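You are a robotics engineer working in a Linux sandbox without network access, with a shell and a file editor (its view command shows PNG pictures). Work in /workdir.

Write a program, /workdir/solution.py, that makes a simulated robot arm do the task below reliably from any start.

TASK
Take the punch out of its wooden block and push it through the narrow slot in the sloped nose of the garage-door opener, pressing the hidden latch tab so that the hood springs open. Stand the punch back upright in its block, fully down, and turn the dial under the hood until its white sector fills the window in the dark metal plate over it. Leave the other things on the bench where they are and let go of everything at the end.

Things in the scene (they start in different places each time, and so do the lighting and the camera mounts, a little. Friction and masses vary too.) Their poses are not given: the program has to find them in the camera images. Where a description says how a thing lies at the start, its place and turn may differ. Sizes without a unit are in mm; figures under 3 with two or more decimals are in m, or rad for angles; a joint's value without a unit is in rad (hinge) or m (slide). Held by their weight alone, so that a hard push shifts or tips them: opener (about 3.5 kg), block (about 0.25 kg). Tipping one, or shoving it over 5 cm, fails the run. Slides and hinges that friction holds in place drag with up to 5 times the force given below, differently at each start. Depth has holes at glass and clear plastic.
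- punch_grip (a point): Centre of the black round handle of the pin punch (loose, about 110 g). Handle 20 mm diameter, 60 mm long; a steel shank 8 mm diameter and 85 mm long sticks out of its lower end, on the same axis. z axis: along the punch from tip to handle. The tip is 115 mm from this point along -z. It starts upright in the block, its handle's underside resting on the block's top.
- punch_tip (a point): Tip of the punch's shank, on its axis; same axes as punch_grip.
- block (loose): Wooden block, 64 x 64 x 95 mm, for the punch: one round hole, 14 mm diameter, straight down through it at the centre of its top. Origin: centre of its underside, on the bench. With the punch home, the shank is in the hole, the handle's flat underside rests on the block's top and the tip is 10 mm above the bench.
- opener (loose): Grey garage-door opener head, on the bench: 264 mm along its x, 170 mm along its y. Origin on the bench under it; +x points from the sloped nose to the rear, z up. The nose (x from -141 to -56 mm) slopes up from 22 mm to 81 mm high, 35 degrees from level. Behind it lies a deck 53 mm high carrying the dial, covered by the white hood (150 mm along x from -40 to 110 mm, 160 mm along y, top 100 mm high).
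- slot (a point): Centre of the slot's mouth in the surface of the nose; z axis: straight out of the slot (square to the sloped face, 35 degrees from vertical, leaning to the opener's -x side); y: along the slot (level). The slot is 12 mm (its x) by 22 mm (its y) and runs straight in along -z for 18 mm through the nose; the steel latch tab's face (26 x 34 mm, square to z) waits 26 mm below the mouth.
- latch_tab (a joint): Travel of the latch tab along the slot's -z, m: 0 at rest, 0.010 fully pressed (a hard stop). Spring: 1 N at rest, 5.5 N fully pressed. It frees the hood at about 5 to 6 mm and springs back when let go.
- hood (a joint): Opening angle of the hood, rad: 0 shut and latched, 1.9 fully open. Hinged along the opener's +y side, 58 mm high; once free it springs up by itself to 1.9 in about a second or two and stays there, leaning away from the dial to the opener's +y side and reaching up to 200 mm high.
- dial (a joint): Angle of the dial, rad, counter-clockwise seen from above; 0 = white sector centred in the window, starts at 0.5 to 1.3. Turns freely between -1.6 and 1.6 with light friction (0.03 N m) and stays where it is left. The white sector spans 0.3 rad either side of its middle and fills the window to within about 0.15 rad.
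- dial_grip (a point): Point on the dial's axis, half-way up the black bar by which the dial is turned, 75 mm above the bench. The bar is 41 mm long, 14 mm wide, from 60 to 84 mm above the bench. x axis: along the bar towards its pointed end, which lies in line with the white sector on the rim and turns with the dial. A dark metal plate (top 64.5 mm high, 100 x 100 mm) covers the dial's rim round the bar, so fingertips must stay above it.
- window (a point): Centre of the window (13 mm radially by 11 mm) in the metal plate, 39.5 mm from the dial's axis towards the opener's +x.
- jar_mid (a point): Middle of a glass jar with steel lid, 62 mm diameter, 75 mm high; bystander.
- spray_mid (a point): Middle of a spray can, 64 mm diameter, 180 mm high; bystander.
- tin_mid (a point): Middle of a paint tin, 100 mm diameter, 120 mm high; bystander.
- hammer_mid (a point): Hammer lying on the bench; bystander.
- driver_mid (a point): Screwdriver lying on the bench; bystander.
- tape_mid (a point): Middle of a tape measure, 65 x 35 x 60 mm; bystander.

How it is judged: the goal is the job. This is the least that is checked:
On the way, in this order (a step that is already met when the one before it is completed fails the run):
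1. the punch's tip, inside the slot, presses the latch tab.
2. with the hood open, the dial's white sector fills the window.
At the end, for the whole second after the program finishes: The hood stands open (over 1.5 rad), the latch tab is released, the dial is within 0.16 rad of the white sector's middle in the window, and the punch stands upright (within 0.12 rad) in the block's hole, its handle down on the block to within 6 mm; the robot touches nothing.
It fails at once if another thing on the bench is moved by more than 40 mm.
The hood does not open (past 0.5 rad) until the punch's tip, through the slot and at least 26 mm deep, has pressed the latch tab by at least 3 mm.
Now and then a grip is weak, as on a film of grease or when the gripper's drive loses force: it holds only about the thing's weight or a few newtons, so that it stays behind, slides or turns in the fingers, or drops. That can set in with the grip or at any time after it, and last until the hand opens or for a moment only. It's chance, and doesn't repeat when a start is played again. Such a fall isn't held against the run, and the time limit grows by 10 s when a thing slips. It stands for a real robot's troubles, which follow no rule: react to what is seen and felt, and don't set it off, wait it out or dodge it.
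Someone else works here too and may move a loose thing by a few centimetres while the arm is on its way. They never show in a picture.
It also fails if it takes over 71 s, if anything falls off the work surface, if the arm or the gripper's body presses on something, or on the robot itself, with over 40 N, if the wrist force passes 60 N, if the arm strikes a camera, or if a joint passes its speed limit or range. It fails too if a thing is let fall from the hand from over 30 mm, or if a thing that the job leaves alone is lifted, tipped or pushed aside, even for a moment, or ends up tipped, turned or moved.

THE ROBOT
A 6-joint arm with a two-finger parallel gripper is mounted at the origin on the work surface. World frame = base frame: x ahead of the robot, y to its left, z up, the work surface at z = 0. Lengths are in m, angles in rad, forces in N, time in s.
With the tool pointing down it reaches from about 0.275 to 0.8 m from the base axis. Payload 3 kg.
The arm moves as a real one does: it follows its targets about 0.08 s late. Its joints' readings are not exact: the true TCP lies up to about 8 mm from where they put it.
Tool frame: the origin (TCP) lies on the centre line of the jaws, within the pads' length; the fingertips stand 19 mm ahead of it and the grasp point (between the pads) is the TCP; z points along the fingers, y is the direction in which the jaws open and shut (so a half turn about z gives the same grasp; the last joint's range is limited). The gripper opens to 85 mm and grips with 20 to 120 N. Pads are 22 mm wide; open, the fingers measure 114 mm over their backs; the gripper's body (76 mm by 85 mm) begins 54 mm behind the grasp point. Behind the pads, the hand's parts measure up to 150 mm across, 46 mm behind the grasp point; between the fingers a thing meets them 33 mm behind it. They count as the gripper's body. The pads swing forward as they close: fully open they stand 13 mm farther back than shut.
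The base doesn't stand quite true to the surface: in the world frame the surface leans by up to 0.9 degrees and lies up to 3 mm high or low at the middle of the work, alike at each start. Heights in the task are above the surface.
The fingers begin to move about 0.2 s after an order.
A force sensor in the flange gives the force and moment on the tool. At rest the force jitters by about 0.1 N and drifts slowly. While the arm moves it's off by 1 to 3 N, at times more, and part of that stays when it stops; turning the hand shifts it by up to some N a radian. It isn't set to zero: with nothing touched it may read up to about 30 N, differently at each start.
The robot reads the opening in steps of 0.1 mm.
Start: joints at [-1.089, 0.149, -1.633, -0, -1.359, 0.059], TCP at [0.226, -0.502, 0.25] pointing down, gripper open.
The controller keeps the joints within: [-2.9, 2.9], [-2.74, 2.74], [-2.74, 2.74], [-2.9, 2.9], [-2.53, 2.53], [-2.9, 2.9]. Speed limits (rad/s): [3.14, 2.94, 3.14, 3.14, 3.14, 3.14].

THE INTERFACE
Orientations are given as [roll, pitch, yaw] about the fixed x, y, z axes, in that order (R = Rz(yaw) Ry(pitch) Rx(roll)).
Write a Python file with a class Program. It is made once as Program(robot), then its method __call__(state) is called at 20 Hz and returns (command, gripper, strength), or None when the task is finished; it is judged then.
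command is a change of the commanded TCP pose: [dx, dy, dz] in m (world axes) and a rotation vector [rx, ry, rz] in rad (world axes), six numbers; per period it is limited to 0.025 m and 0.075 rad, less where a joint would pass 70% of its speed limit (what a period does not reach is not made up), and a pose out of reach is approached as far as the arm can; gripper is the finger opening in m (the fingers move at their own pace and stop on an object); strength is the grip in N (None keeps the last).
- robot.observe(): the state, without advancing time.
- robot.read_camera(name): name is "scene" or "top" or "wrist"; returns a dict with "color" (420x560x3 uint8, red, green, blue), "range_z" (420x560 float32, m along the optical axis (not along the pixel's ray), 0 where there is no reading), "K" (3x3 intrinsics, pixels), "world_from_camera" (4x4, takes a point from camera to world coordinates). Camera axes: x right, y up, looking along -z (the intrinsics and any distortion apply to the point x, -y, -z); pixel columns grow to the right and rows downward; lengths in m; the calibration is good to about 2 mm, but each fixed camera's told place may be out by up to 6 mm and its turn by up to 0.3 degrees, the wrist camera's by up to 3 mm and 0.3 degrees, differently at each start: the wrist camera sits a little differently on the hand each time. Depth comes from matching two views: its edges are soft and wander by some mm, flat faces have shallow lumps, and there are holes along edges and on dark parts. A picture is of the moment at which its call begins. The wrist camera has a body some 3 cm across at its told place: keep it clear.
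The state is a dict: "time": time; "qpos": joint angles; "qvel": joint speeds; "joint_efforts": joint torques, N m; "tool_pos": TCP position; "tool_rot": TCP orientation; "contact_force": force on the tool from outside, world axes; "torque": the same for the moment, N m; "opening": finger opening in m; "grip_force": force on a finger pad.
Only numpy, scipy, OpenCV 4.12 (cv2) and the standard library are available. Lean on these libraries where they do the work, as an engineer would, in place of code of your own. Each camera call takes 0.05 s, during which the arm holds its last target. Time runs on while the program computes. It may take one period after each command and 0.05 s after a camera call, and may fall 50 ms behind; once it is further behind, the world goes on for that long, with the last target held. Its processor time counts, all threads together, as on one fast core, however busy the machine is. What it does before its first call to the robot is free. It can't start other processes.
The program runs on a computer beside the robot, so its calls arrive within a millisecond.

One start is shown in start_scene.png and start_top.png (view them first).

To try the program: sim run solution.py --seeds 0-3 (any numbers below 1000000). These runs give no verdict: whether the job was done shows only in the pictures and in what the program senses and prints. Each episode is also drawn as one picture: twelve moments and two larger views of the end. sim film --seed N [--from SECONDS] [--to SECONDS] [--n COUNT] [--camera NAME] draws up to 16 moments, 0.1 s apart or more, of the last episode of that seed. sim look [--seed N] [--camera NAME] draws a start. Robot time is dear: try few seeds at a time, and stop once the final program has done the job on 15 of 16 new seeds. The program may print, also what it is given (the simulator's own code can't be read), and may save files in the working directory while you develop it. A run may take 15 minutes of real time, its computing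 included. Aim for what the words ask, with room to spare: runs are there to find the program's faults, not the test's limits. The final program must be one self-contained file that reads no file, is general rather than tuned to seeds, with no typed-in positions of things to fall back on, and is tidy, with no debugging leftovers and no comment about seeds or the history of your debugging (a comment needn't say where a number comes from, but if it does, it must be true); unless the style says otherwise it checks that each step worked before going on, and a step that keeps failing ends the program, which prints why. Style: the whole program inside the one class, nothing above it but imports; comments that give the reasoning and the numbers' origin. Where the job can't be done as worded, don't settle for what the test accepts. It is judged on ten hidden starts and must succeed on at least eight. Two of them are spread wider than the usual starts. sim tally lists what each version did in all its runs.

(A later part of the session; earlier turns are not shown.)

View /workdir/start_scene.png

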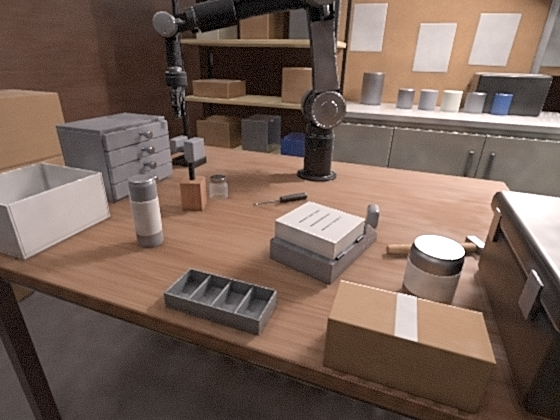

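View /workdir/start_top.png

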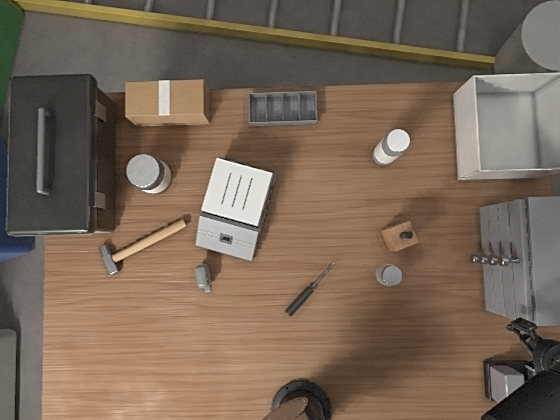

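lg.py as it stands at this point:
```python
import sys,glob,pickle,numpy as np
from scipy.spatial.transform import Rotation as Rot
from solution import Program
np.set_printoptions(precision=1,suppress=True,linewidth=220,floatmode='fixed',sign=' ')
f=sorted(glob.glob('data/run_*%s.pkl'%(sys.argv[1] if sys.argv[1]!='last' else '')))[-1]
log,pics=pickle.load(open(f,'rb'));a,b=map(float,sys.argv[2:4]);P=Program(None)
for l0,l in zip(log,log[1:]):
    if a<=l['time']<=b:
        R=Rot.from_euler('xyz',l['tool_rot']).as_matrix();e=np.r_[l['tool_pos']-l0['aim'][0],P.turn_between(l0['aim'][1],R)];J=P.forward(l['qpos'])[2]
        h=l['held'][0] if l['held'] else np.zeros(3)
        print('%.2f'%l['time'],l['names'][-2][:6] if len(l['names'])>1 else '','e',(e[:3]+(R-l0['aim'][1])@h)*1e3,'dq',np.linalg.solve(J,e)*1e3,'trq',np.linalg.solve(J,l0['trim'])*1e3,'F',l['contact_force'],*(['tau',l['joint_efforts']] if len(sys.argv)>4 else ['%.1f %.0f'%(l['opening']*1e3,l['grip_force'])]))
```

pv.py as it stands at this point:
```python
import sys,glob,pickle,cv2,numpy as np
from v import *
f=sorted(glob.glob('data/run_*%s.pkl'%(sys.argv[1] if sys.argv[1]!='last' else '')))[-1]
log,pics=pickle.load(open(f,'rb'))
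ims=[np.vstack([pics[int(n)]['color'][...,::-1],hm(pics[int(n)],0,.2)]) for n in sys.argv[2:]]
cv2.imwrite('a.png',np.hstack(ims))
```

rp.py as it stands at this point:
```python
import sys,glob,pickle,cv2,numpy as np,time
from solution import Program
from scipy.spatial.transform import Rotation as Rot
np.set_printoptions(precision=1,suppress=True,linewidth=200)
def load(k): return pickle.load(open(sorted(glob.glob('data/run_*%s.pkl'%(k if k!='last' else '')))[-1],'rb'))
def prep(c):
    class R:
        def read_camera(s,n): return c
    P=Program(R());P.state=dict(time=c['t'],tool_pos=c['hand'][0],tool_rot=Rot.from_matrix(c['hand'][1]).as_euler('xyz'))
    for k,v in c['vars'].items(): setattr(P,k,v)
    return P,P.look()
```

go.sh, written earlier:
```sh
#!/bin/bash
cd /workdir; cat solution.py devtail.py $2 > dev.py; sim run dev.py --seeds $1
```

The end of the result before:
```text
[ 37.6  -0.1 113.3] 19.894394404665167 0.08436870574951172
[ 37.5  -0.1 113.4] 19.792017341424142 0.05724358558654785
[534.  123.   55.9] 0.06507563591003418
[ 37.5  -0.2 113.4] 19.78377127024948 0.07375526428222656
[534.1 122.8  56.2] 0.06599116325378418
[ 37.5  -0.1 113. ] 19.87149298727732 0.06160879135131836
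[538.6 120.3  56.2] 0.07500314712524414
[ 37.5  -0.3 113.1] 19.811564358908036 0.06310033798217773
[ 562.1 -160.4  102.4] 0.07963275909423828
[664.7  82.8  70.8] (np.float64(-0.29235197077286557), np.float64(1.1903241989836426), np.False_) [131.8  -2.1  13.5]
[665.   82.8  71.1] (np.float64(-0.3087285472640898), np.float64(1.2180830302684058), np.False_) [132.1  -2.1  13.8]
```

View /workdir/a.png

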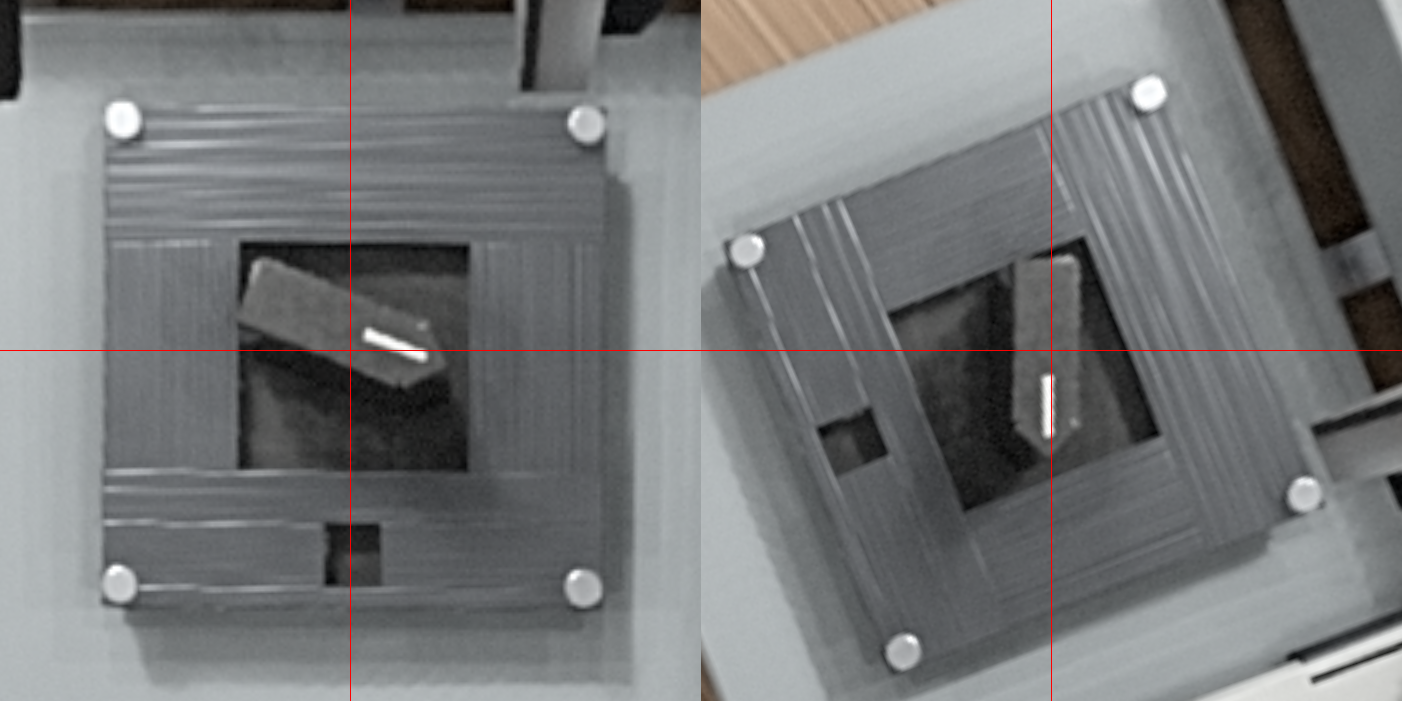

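```bash
cd /workdir; ./go.sh 1-2
```

```text
seed 1: ran (34.75 s)
  peaks (forces smoothed over 0.04 s; joint_speed as a share of its limit): {'wrist_N': 14.11, 'joint_speed': 0.3}
  printed:
      1.9 s     #2 top [ 531.  -236.3  162.2] rel [ 0.2  0.4 59.7]
      3.1 s     #3 top [ 531.1 -236.6  162.5] rel [ 0.5 -0.  59.9]
      7.5 s     #4 held [ 39.   -0.2 109. ] 20.2
      7.5 s  punch taken
      9.5 s     #5 held [ 39.   -0.2 109.1] 20.2
      9.5 s     slot [463.7 151.   54.4] rel [-3.3  8.  55.8]
     11.4 s     #6 held [ 39.   -0.2 109. ] 20.2
     11.4 s     slot [463.9 151.1  54.6] rel [-0.1 -0.3 19.8]
     16.4 s  hood open
     16.4 s     #8 held [ 39.   -0.2 108.9] 20.2
     18.4 s     #9 held [ 39.   -0.1 109.1] 20.2
     18.4 s     hole [ 530.9 -236.6  102.4] rel [-0.1  0.6 50.4]
     19.9 s     #10 held [ 39.   -0.2 109.3] 20.1
     19.9 s     hole [ 531.1 -236.6  102.5] rel [-0.3  0.  19.3]
     24.9 s     #11 top [ 531.5 -236.6  162.1] rel [ 1.5  0.3 59.6]
     24.9 s  punch home
     26.9 s     #12 dial [590.7 186.2  69. ] zero 0.247 ang 0.896 False
     28.4 s     #13 dial [591.7 184.9  69.3] zero 0.256 ang -0.964 False
     33.4 s     #14 dial [592.5 184.4  69.1] zero 0.246 ang 0.035 True
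     33.4 s  dial set, +0.03 rad from the middle
     33.4 s  done
    id 218121482 maxcpu 0.264 shift [0.4 1.4 0. ]
seed 2: ran (30.55 s)
  peaks (forces smoothed over 0.04 s; joint_speed as a share of its limit): {'wrist_N': 21.9, 'joint_speed': 0.41}; upsets: ['opener was moved 19 mm at 24.0 s']
  printed:
      2.1 s     #2 top [ 620.7 -312.8  163.9] rel [ 0.3  1.2 59.9]
      3.2 s     #3 top [ 620.7 -312.4  163.8] rel [ 0.8  1.8 59.7]
      7.7 s     #4 held [ 39.1  -0.  109.3] 20.1
      7.7 s  punch taken
      9.8 s     #5 held [ 38.9  -0.2 108.9] 20.1
      9.8 s     slot [449.2 -39.5  50.8] rel [ 9.1 -6.5 53.2]
     10.9 s     #6 held [ 38.9  -0.1 109.1] 20.1
     10.9 s     slot [449.1 -39.7  50.8] rel [-0.   0.1 19.7]
     13.0 s  hood open
     13.0 s     #7 held [ 38.9  -0.1 109. ] 20.1
     15.2 s     #8 held [ 39.1  -0.2 109.4] 20.1
     15.2 s     hole [ 620.2 -313.7  104. ] rel [ 0.4  0.1 49.8]
     17.1 s     #9 held [ 38.9  -0.2 109.1] 20.1
     17.1 s     hole [ 620.5 -313.6  104. ] rel [-0.2 -0.1 20.1]
     22.1 s     #10 top [ 619.8 -314.4  163.7] rel [-0.6 -0.2 59.6]
     22.1 s  punch home
     23.6 s  setback: the dial's plate is not in view
     24.4 s  setback: the dial's plate is not in view
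     25.2 s  setback: the dial's plate is not in view
     26.0 s  setback: the dial's plate is not in view
     26.8 s  setback: the dial's plate is not in view
     27.6 s  setback: the dial's plate is not in view
     28.4 s  setback: the dial's plate is not in view
     29.2 s  giving up: the dial's plate is not in view
    id 218121634 maxcpu 0.264 shift [ 1.3 -1.   0. ]
seed 1 drawn, picture: /workdir/pics/film_13_1.png
seed 2 drawn, picture: /workdir/pics/film_13_2.png
2 run
```

```bash
cd /workdir; python3 lg.py 634 10.9 13.0; python3 lg.py 482 28.4 33 | awk 'NR%3==0'; python3 pv.py 482 12 13 14; cp a.png b.png; python3 pv.py 634 6 7 11
```

View /workdir/a.png

View /workdir/b.png

```text
10.90 settle e [-0.0 -0.0 -0.1] dq [ 0.3  0.1 -0.2 -0.4  0.2  0.2] trq [-0.7 -0.1  0.6  0.9  0.1 -0.5] F [ -0.6  -2.3 -12.3] 18.3 78
10.95 move e [-0.0 -0.0 -0.1] dq [ 0.2  0.1 -0.2 -0.4  0.2  0.2] trq [-0.6 -0.3  0.4  0.9 -0.4 -0.5] F [ -0.6  -2.3 -12.2] 18.3 78
11.05 move e [-0.2  0.0  0.1] dq [ 0.4 -0.6 -0.2 -0.4 -0.5  0.3] trq [-0.5 -0.1  0.4  0.9 -0.1 -0.4] F [ -0.5  -2.3 -12.5] 18.3 78
11.10 move e [-0.6  0.1  0.7] dq [ 1.0 -3.0 -0.4 -0.4 -2.7  0.6] trq [-0.3  0.0  0.4  0.8 -0.0 -0.4] F [ -0.6  -2.1 -12.4] 18.3 78
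11.15 move e [-1.0  0.3  1.5] dq [ 1.7 -6.0 -0.6 -0.3 -5.3  1.0] trq [-0.3  0.4  0.5  0.8  0.4 -0.5] F [ -0.8  -2.2 -12.6] 18.3 78
11.20 move e [-0.8  0.7  2.0] dq [ 2.5 -7.5 -0.9 -0.3 -5.4  1.3] trq [-0.6  1.4  0.8  0.8  1.2 -0.9] F [ -0.7  -1.9 -11.6] 18.3 78
11.25 move e [-0.5  1.0  1.9] dq [ 3.2 -7.3 -1.2 -0.2 -4.2  1.7] trq [-1.0  2.0  1.2  0.7  1.2 -1.5] F [ -1.2  -1.8 -12.2] 18.3 78
11.30 move e [-0.6  1.4  1.3] dq [ 3.9 -6.1 -1.4 -0.2 -3.5  0.7] trq [-1.5  1.9  1.7  0.6  0.7 -2.0] F [ -0.6  -1.8 -11.8] 18.3 78
11.35 move e [-1.1  1.7  0.7] dq [ 4.6 -5.0 -1.7 -0.1 -3.7  0.1] trq [-1.9  1.4  2.1  0.5  0.4 -0.6] F [ -0.8  -2.2 -12.5] 18.3 78
11.40 move e [-1.5  1.7  0.2] dq [ 4.8 -4.6 -2.0 -0.1 -4.2  0.4] trq [-2.3  1.0  2.5  0.3  0.5  0.2] F [ -0.6  -1.8 -12.1] 18.3 78
11.45 move e [-1.7  1.4  0.1] dq [ 4.1 -4.7 -2.3 -0.0 -4.4  0.7] trq [-2.4  0.8  2.9  0.2  0.7 -0.1] F [ -0.9  -2.1 -12.2] 18.3 78
11.50 move e [-1.8  1.0  0.1] dq [ 3.1 -5.0 -2.6  0.0 -4.1  1.0] trq [-2.0  0.9  3.3  0.1  0.8 -0.6] F [ -0.7  -2.3 -12.4] 18.3 78
11.55 move e [-1.6  0.7  0.2] dq [ 2.2 -5.2 -2.5  0.1 -4.0  0.3] trq [-1.5  1.0  3.7  0.0  0.7 -1.1] F [ -0.8  -1.8 -12.3] 18.3 78
11.60 move e [-1.1  0.5  0.9] dq [ 1.7 -5.2 -1.3  0.2 -4.0 -0.1] trq [-1.0  1.1  3.5 -0.1  0.7  0.0] F [ -1.0  -1.6 -12.6] 18.3 78
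11.65 move e [-0.4  0.5  1.6] dq [ 1.5 -5.1 -0.1  0.2 -4.0  0.2] trq [-0.7  1.1  1.7 -0.2  0.7  0.6] F [ -0.6  -2.1 -12.2] 18.3 78
11.70 move e [-0.2  0.5  1.8] dq [ 1.3 -5.0  0.2  0.3 -3.9  0.5] trq [-0.6  1.0 -0.2 -0.4  0.7  0.1] F [ -0.4  -1.9 -12.1] 18.3 78
11.75 move e [-0.5  0.3  1.5] dq [ 1.1 -5.0 -0.2  0.3 -3.9  0.9] trq [-0.4  1.0 -0.6 -0.5  0.6 -0.4] F [ -0.1  -1.7 -12.0] 18.3 78
11.80 move e [-0.7  0.3  1.3] dq [ 0.8 -5.0 -0.5  0.4 -4.0  0.1] trq [-0.3  1.0 -0.1 -0.6  0.6 -0.9] F [ -0.7  -1.5 -11.8] 18.3 78
11.85 move e [-0.9  0.2  1.1] dq [ 0.7 -5.0 -0.9  0.5 -4.1 -0.2] trq [-0.2  1.0  0.4 -0.8  0.7  0.3] F [ -0.1  -2.0 -11.9] 18.3 78
11.90 move e [-1.1  0.2  0.9] dq [ 0.6 -5.0 -1.2  0.5 -4.0  0.1] trq [-0.1  1.0  0.9 -0.9  0.7  0.8] F [ -0.6  -1.9 -11.8] 18.3 78
11.95 move e [-1.2 -0.0  0.8] dq [ 0.6 -5.1 -1.5  0.1 -4.0  0.4] trq [-0.1  1.0  1.4 -1.0  0.7  0.3] F [ -0.7  -1.9 -11.8] 18.3 78
12.00 move e [-0.8 -0.3  1.2] dq [ 0.6 -5.1 -0.9 -1.0 -4.0  0.7] trq [-0.0  1.0  1.8 -0.0  0.7 -0.2] F [ -0.3  -2.1 -11.9] 18.3 78
12.05 move e [-0.3 -0.2  1.8] dq [ 0.6 -5.1 -0.0 -1.0 -4.0  0.1] trq [-0.0  1.0  0.9  2.2  0.7 -0.7] F [ -0.6  -1.7 -10.8] 18.3 78
12.10 wait e [-0.5 -0.2  2.2] dq [ 0.7 -5.4  0.9 -0.9 -6.1 -0.2] trq [-0.0  1.0 -0.4  2.3  0.7  0.2] F [-14.8   2.6   8.7] 18.3 80
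12.15 move e [ 0.1 -0.2 -0.4] dq [-0.4  2.4  1.0 -0.0  0.2 -0.1] trq [ 0.0 -0.0 -0.0 -0.0  0.0  0.0] F [-12.1   2.4   7.6] 18.3 81
12.20 move e [ 0.6 -0.3 -0.3] dq [-0.7  3.6  1.8 -0.2  1.0 -0.3] trq [ 0.7 -1.0 -1.6  0.1 -0.1  0.2] F [-11.0   1.0   4.8] 18.3 80
12.25 move e [ 1.2 -0.6 -0.7] dq [-1.5  6.4  2.7 -0.7  3.0 -0.8] trq [ 0.3 -1.1 -0.6  0.1 -0.2  0.2] F [-11.1   1.2   5.1] 18.3 80
12.30 move e [ 1.9 -0.9 -1.0] dq [-2.2  8.9  3.6 -1.1  5.1 -1.3] trq [ 0.5 -1.7 -0.8  0.3 -0.6  0.4] F [-8.8  0.5  0.7] 18.3 80
12.35 move e [ 2.5 -0.9 -0.5] dq [-2.5  8.3  3.8 -1.3  5.8 -1.4] trq [ 2.8 -2.7 -4.5  1.5 -2.4  1.7] F [-4.0 -1.4 -9.3] 18.3 79
12.40 move e [ 3.1 -0.9  0.2] dq [-2.6  7.2  3.9 -1.3  6.7 -1.5] trq [ 0.0 -0.0 -0.0 -0.0  0.0  0.0] F [ -0.6  -1.7 -12.4] 18.3 78
12.45 move e [ 3.9 -1.1 -0.1] dq [-3.4  9.4  4.3 -1.4  9.6 -1.9] trq [ 0.0 -0.0 -0.0 -0.0  0.0  0.0] F [ -0.2  -1.9 -12.8] 18.3 78
12.50 move e [ 4.7 -1.6 -1.6] dq [-5.1 15.3  5.2 -1.5 13.9 -2.7] trq [ 0.0 -0.0 -0.0 -0.0  0.0  0.0] F [  0.1  -2.6 -13.7] 18.3 78
12.55 move e [ 5.7 -2.7 -3.5] dq [-8.0 23.2  6.6 -1.8 19.4 -4.0] trq [ 0.0 -0.0 -0.0 -0.0  0.0  0.0] F [  0.0  -2.4 -13.9] 18.3 78
12.60 move e [ 6.8 -3.9 -5.1] dq [-11.5  30.3   7.7  -2.2  25.1  -4.7] trq [ 0.0 -0.0 -0.0 -0.0  0.0  0.0] F [ -0.3  -2.7 -13.9] 18.3 78
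12.65 move e [ 7.3 -4.7 -6.4] dq [-13.5  34.5   7.5  -2.5  29.0  -5.1] trq [ 0.0 -0.0 -0.0 -0.0  0.0  0.0] F [  0.1  -2.4 -12.8] 18.3 78
12.70 move e [ 7.4 -5.0 -6.9] dq [-14.4  35.4   6.6  -2.7  30.9  -5.5] trq [ 0.0 -0.0 -0.0 -0.0  0.0  0.0] F [ -0.1  -2.9 -12.5] 18.3 78
12.75 move e [ 7.5 -5.0 -6.5] dq [-14.5  33.6   5.8  -2.8  30.9  -5.8] trq [ 0.0 -0.0 -0.0 -0.0  0.0  0.0] F [  0.4  -1.5 -12.7] 18.3 78
12.80 move e [ 7.2 -4.8 -5.1] dq [-13.9  29.1   5.1  -2.8  28.2  -5.7] trq [ 0.0 -0.0 -0.0 -0.0  0.0  0.0] F [ -0.2  -1.4 -12.6] 18.3 78
12.85 move e [ 6.5 -4.4 -3.0] dq [-12.5  22.0   4.6  -2.7  22.8  -5.2] trq [ 0.0 -0.0 -0.0 -0.0  0.0  0.0] F [ -0.4  -0.9 -11.7] 18.3 78
12.90 move e [ 5.4 -3.9 -0.5] dq [-10.5  13.3   4.3  -2.6  15.5  -4.3] trq [ 0.0 -0.0 -0.0 -0.0  0.0  0.0] F [ -0.8  -1.5 -12.5] 18.3 78
12.95 move e [ 4.1 -3.3  1.7] dq [-8.0  5.0  3.9 -2.5  8.3 -3.1] trq [ 0.0 -0.0 -0.0 -0.0  0.0  0.0] F [ -0.0  -2.2 -12.0] 18.3 78
13.00 travel e [ 3.0 -2.6  3.0] dq [-5.7 -0.6  3.3 -2.5  3.3 -2.1] trq [ 0.0 -0.0 -0.0 -0.0  0.0  0.0] F [ -0.3  -2.0 -12.5] 18.3 78
28.55 move e [ 0.4 -0.8  0.4] dq [-1.0 -0.1  0.7 -0.8 -1.0 -1.3] trq [ 2.3 -0.5  0.1  0.7 -0.5 -4.4] F [-0.3 -1.6 -3.3] 40.0 0
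28.70 move e [-0.2 -0.7  5.7] dq [ -0.5  -6.6   3.5  -0.8 -10.6   0.5] trq [ 1.6  0.9 -0.8  1.9  1.8  4.7] F [-0.3 -1.6 -3.4] 40.0 0
28.85 move e [ 0.5  0.0  5.2] dq [ 0.1 -6.9  1.9 -0.8 -5.6 -0.0] trq [ 0.5  2.4 -0.4  1.9  1.5 -2.8] F [-0.1 -1.4 -3.0] 40.0 0
29.00 move e [-0.6  0.4  3.5] dq [ 0.7 -4.4  1.7  0.7 -6.8 -0.8] trq [-0.6  0.9 -0.2  1.3  1.3  2.1] F [ 0.4 -0.8 -2.3] 40.0 0
29.15 move e [-0.3  1.1  3.7] dq [ 1.3 -4.8  1.7  1.2 -5.4 -0.3] trq [-1.7  1.0 -0.2 -2.8  0.9  1.1] F [ 0.2 -1.0 -3.1] 40.0 0
29.30 move e [-0.4  0.5  1.3] dq [ 0.5 -1.9  0.3  1.3 -2.3  0.0] trq [-2.8  0.7 -0.2 -2.9  0.7  0.2] F [-0.8 -1.1 -3.4] 40.0 0
29.45 move e [-0.1 -0.1 -0.4] dq [-0.7  0.3 -0.3  1.3  0.4  0.1] trq [ 1.5 -0.3  0.9 -2.9 -0.3 -0.1] F [-0.2 -1.3 -3.1] 40.0 0
29.60 wait e [-0.0 -0.4 -0.4] dq [-0.7  0.3 -0.3  0.3  0.4  0.1] trq [ 1.6 -0.7  0.8 -2.9 -0.9 -0.2] F [ 0.1 -1.4 -2.9] 40.0 0
29.75 wait e [ 0.1 -0.6 -0.3] dq [-0.7  0.3 -0.3 -0.7  0.4 -0.6] trq [ 0.0 -0.0 -0.0 -0.0  0.0  0.0] F [-0.1 -1.4 -2.8] 40.0 0
29.90 wait e [ 0.1 -0.6 -0.3] dq [-0.7  0.3 -0.3 -0.7  0.4 -0.6] trq [ 0.0 -0.0 -0.0 -0.0  0.0  0.0] F [-0.3 -1.4 -3.1] 26.7 0
30.05 wait e [ 0.1 -0.6 -0.2] dq [-0.6  0.2 -0.3 -0.7  0.3 -1.5] trq [ 0.0 -0.0 -0.0 -0.0  0.0  0.0] F [-2.7 -0.8  5.4] 13.2 32
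30.20 move e [ 0.1 -0.6 -0.2] dq [-0.6  0.2 -0.3 -0.6  0.3 -7.4] trq [ 1.4 -0.5  0.6  1.5 -0.6  0.7] F [-2.8 -0.4  4.6] 13.2 32
30.35 move e [ 0.1 -0.5 -0.2] dq [ -0.7   0.2  -0.2  -0.3   0.2 -34.6] trq [ 1.5 -0.5  0.5  1.1 -0.5  4.4] F [-3.2  0.4  5.4] 13.2 32
30.50 move e [-0.0 -0.5 -0.2] dq [ -0.9   0.2  -0.2   0.3  -0.1 -44.7] trq [ 1.7 -0.6  0.5  0.1 -0.1  5.0] F [-6.7  2.4  6.7] 13.2 32
30.65 move e [-0.0 -0.5 -0.2] dq [ -1.1   0.2  -0.1   0.8  -0.1 -45.1] trq [ 2.1 -0.6  0.3 -1.0  0.1  5.0] F [-7.5  3.1  7.5] 13.2 32
30.80 move e [-0.0 -0.5 -0.2] dq [ -1.3   0.2  -0.1   1.3  -0.0 -45.1] trq [ 2.5 -0.5  0.3 -1.9 -0.0  5.0] F [-7.2  2.5  7.7] 13.2 32
30.95 move e [-0.0 -0.5 -0.2] dq [ -1.5   0.1  -0.2   1.8   0.1 -45.0] trq [ 3.0 -0.4  0.3 -2.9 -0.1  5.0] F [-6.9  3.6  6.6] 13.2 32
31.10 move e [-0.0 -0.4 -0.2] dq [ -1.6   0.1  -0.2   2.3   0.2 -44.9] trq [ 3.3 -0.2  0.5 -3.9 -0.4  5.0] F [-5.6  4.2  6.0] 13.2 32
31.25 move e [ 0.0 -0.5 -0.2] dq [ -1.9  -0.1  -0.3   2.6   0.5 -44.8] trq [ 3.7  0.0  0.6 -4.8 -0.8  5.0] F [-4.3  4.7  5.7] 13.2 32
31.40 move e [ 0.3 -0.9 -0.2] dq [ -2.0  -0.2  -0.5   1.0   0.9 -44.7] trq [ 4.2  0.2  1.0 -1.5 -1.7  5.0] F [-2.0  4.5  1.0] 13.2 32
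31.55 move e [ 0.3 -0.9 -0.2] dq [ -2.2  -0.3  -0.7   1.5   1.2 -44.6] trq [ 4.6  0.6  1.4 -2.3 -2.3  5.0] F [-2.3  5.0  0.9] 13.2 32
31.70 move e [ 0.3 -0.9 -0.2] dq [ -2.2  -0.5  -0.9   1.7   1.5 -39.7] trq [ 4.9  0.9  1.9 -3.2 -3.0  5.0] F [-1.2  1.5  0.5] 13.2 31
31.85 move e [ 0.2 -0.7 -0.2] dq [ -2.0  -0.6  -1.1   1.8   1.7 -12.4] trq [ 4.6  1.4  2.3 -4.0 -3.6  5.0] F [-1.0  2.0  0.8] 13.2 31
32.00 wait e [ 0.3 -0.8 -0.2] dq [-1.7 -0.6 -1.1  0.6  1.7 -0.3] trq [ 4.0  1.4  2.5 -1.8 -3.9  4.8] F [-0.5  2.1 -2.1] 13.2 31
32.15 wait e [ 0.3 -0.8 -0.2] dq [-1.7 -0.6 -1.1  0.6  1.7  0.1] trq [ 0.0 -0.0 -0.0 -0.0  0.0 -0.0] F [-0.6  2.1 -2.0] 13.2 31
32.30 wait e [ 0.3 -0.8 -0.2] dq [-1.7 -0.6 -1.1  0.6  1.7  0.1] trq [ 0.0 -0.0 -0.0 -0.0  0.0 -0.0] F [-0.8  2.1 -2.2] 13.2 31
32.45 move e [ 0.3 -1.0 -0.2] dq [-1.8 -0.6 -1.1  0.4  1.7  0.2] trq [ 0.0 -0.0 -0.0 -0.0  0.0 -0.0] F [ 2.2 -3.0 -3.2] 33.8 0
32.60 move e [ 0.4 -1.0 -4.1] dq [-1.9  4.2 -3.4  0.4  8.8 -0.4] trq [ 0.0 -0.0 -0.0 -0.0  0.0 -0.0] F [ 2.0 -2.9 -3.4] 40.0 0
32.75 move e [ -3.2  -2.5 -15.6] dq [ -2.1  16.0 -12.7   0.3  19.2  -0.4] trq [ 0.0 -0.0 -0.0 -0.0  0.0 -0.0] F [ 1.4 -3.7 -4.0] 40.0 0
32.90 move e [ -1.2  -1.9 -12.6] dq [ -2.3  11.9 -11.3   0.1  19.4  -0.3] trq [ 0.0 -0.0 -0.0 -0.0  0.0 -0.0] F [ 2.9 -2.3 -2.9] 40.0 0
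```

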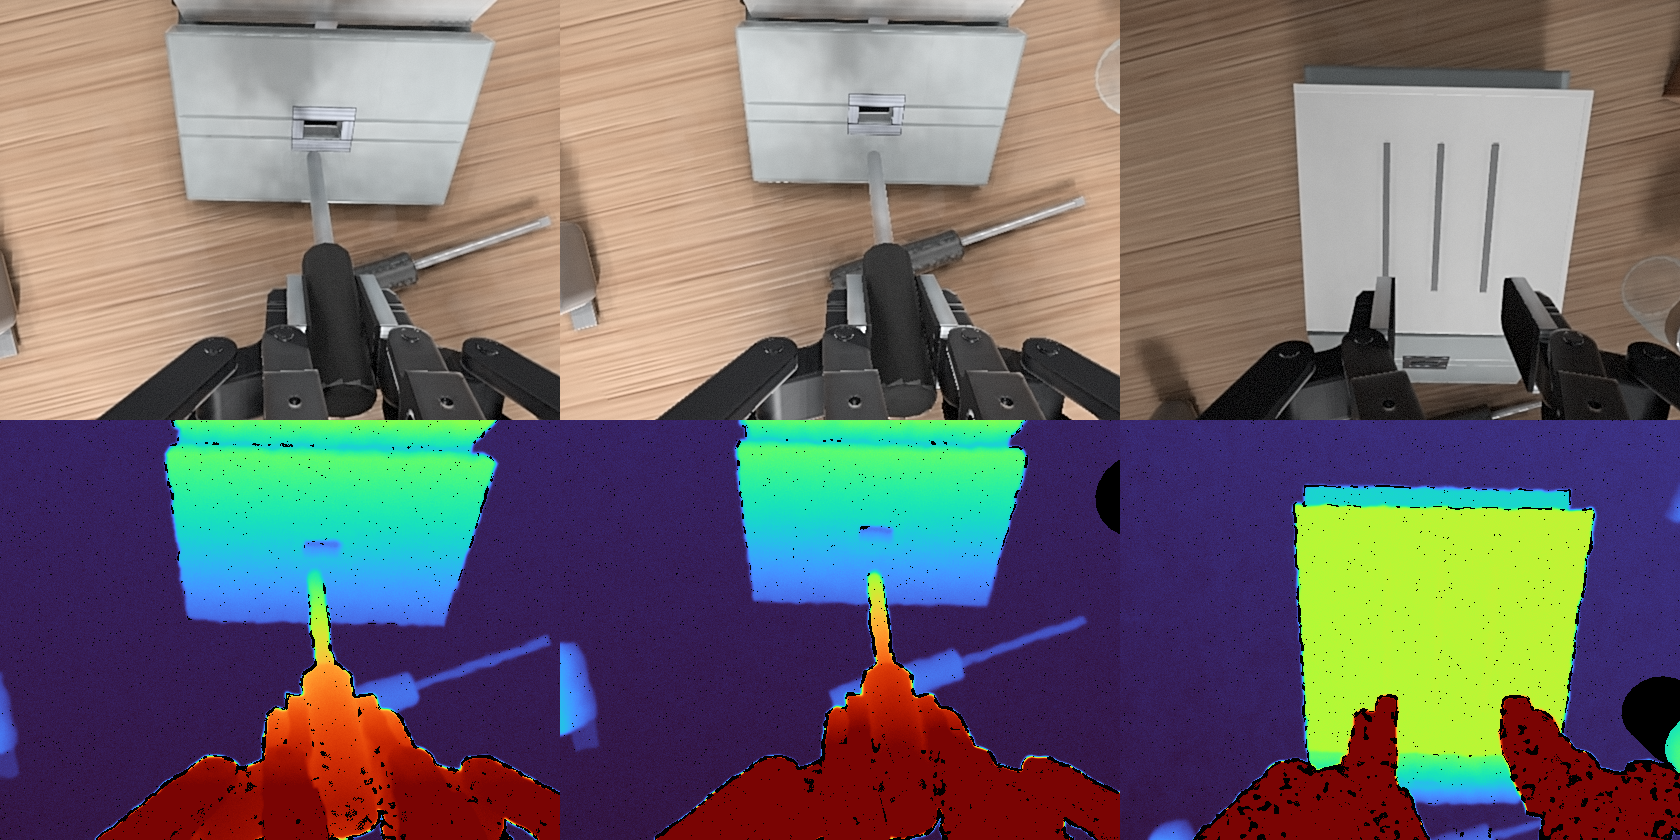

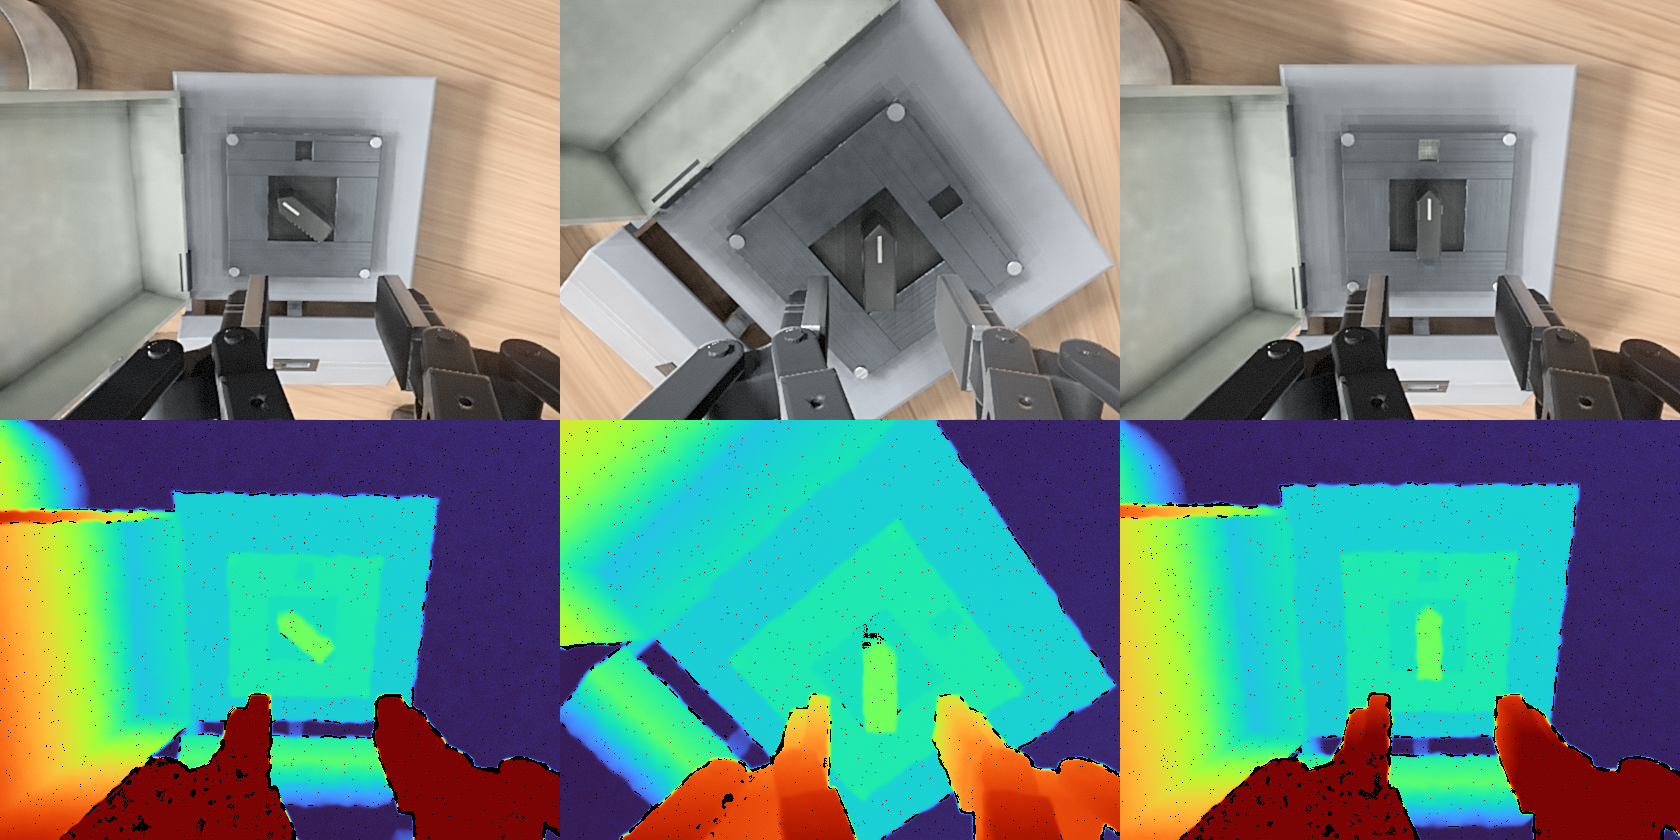

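```bash
cd /workdir; cat > an3.py <<'E'
from rp import *
cols=[]
for k,ii in(('132',(5,20)),('482',(5,6)),('634',(5,6))):
    log,pics=load(k)
    for i in ii:
        P,p=prep(pics[i]);P.find_slot(p);g=P.grid(P.slot,P.nose,.024,.00015)[::-1,::-1]
        h=np.nan_to_num(P.in_frame(p['points'],P.slot,P.nose)[...,2],nan=.01)
        a=P.sample(p,p['color'],g)[...,::-1].copy();b=cv2.applyColorMap(np.clip(P.sample(p,h,g)/.02*255+200,0,255).astype('u1'),cv2.COLORMAP_TURBO)
        for im in(a,b):
            for x,y in((6,11),(13.75,17.5)):
                for sx in(-1,1):
                    for sy in (-1,1): cv2.drawMarker(im,(int(160+sy*y/.15),int(160+sx*x/.15)),(0,0,255),0,9)
        cols.append(np.vstack([a,b]));o,up=P.fit_bench(p);print((P.slot-o)@up*1e3)
cv2.imwrite('a.png',np.hstack(cols))
E
python3 an3.py
```

View /workdir/a.png

```text
51.90676555759438
51.94991705379651
51.688017352242255
51.68232474856696
47.142448460084296
47.08711978443834
```

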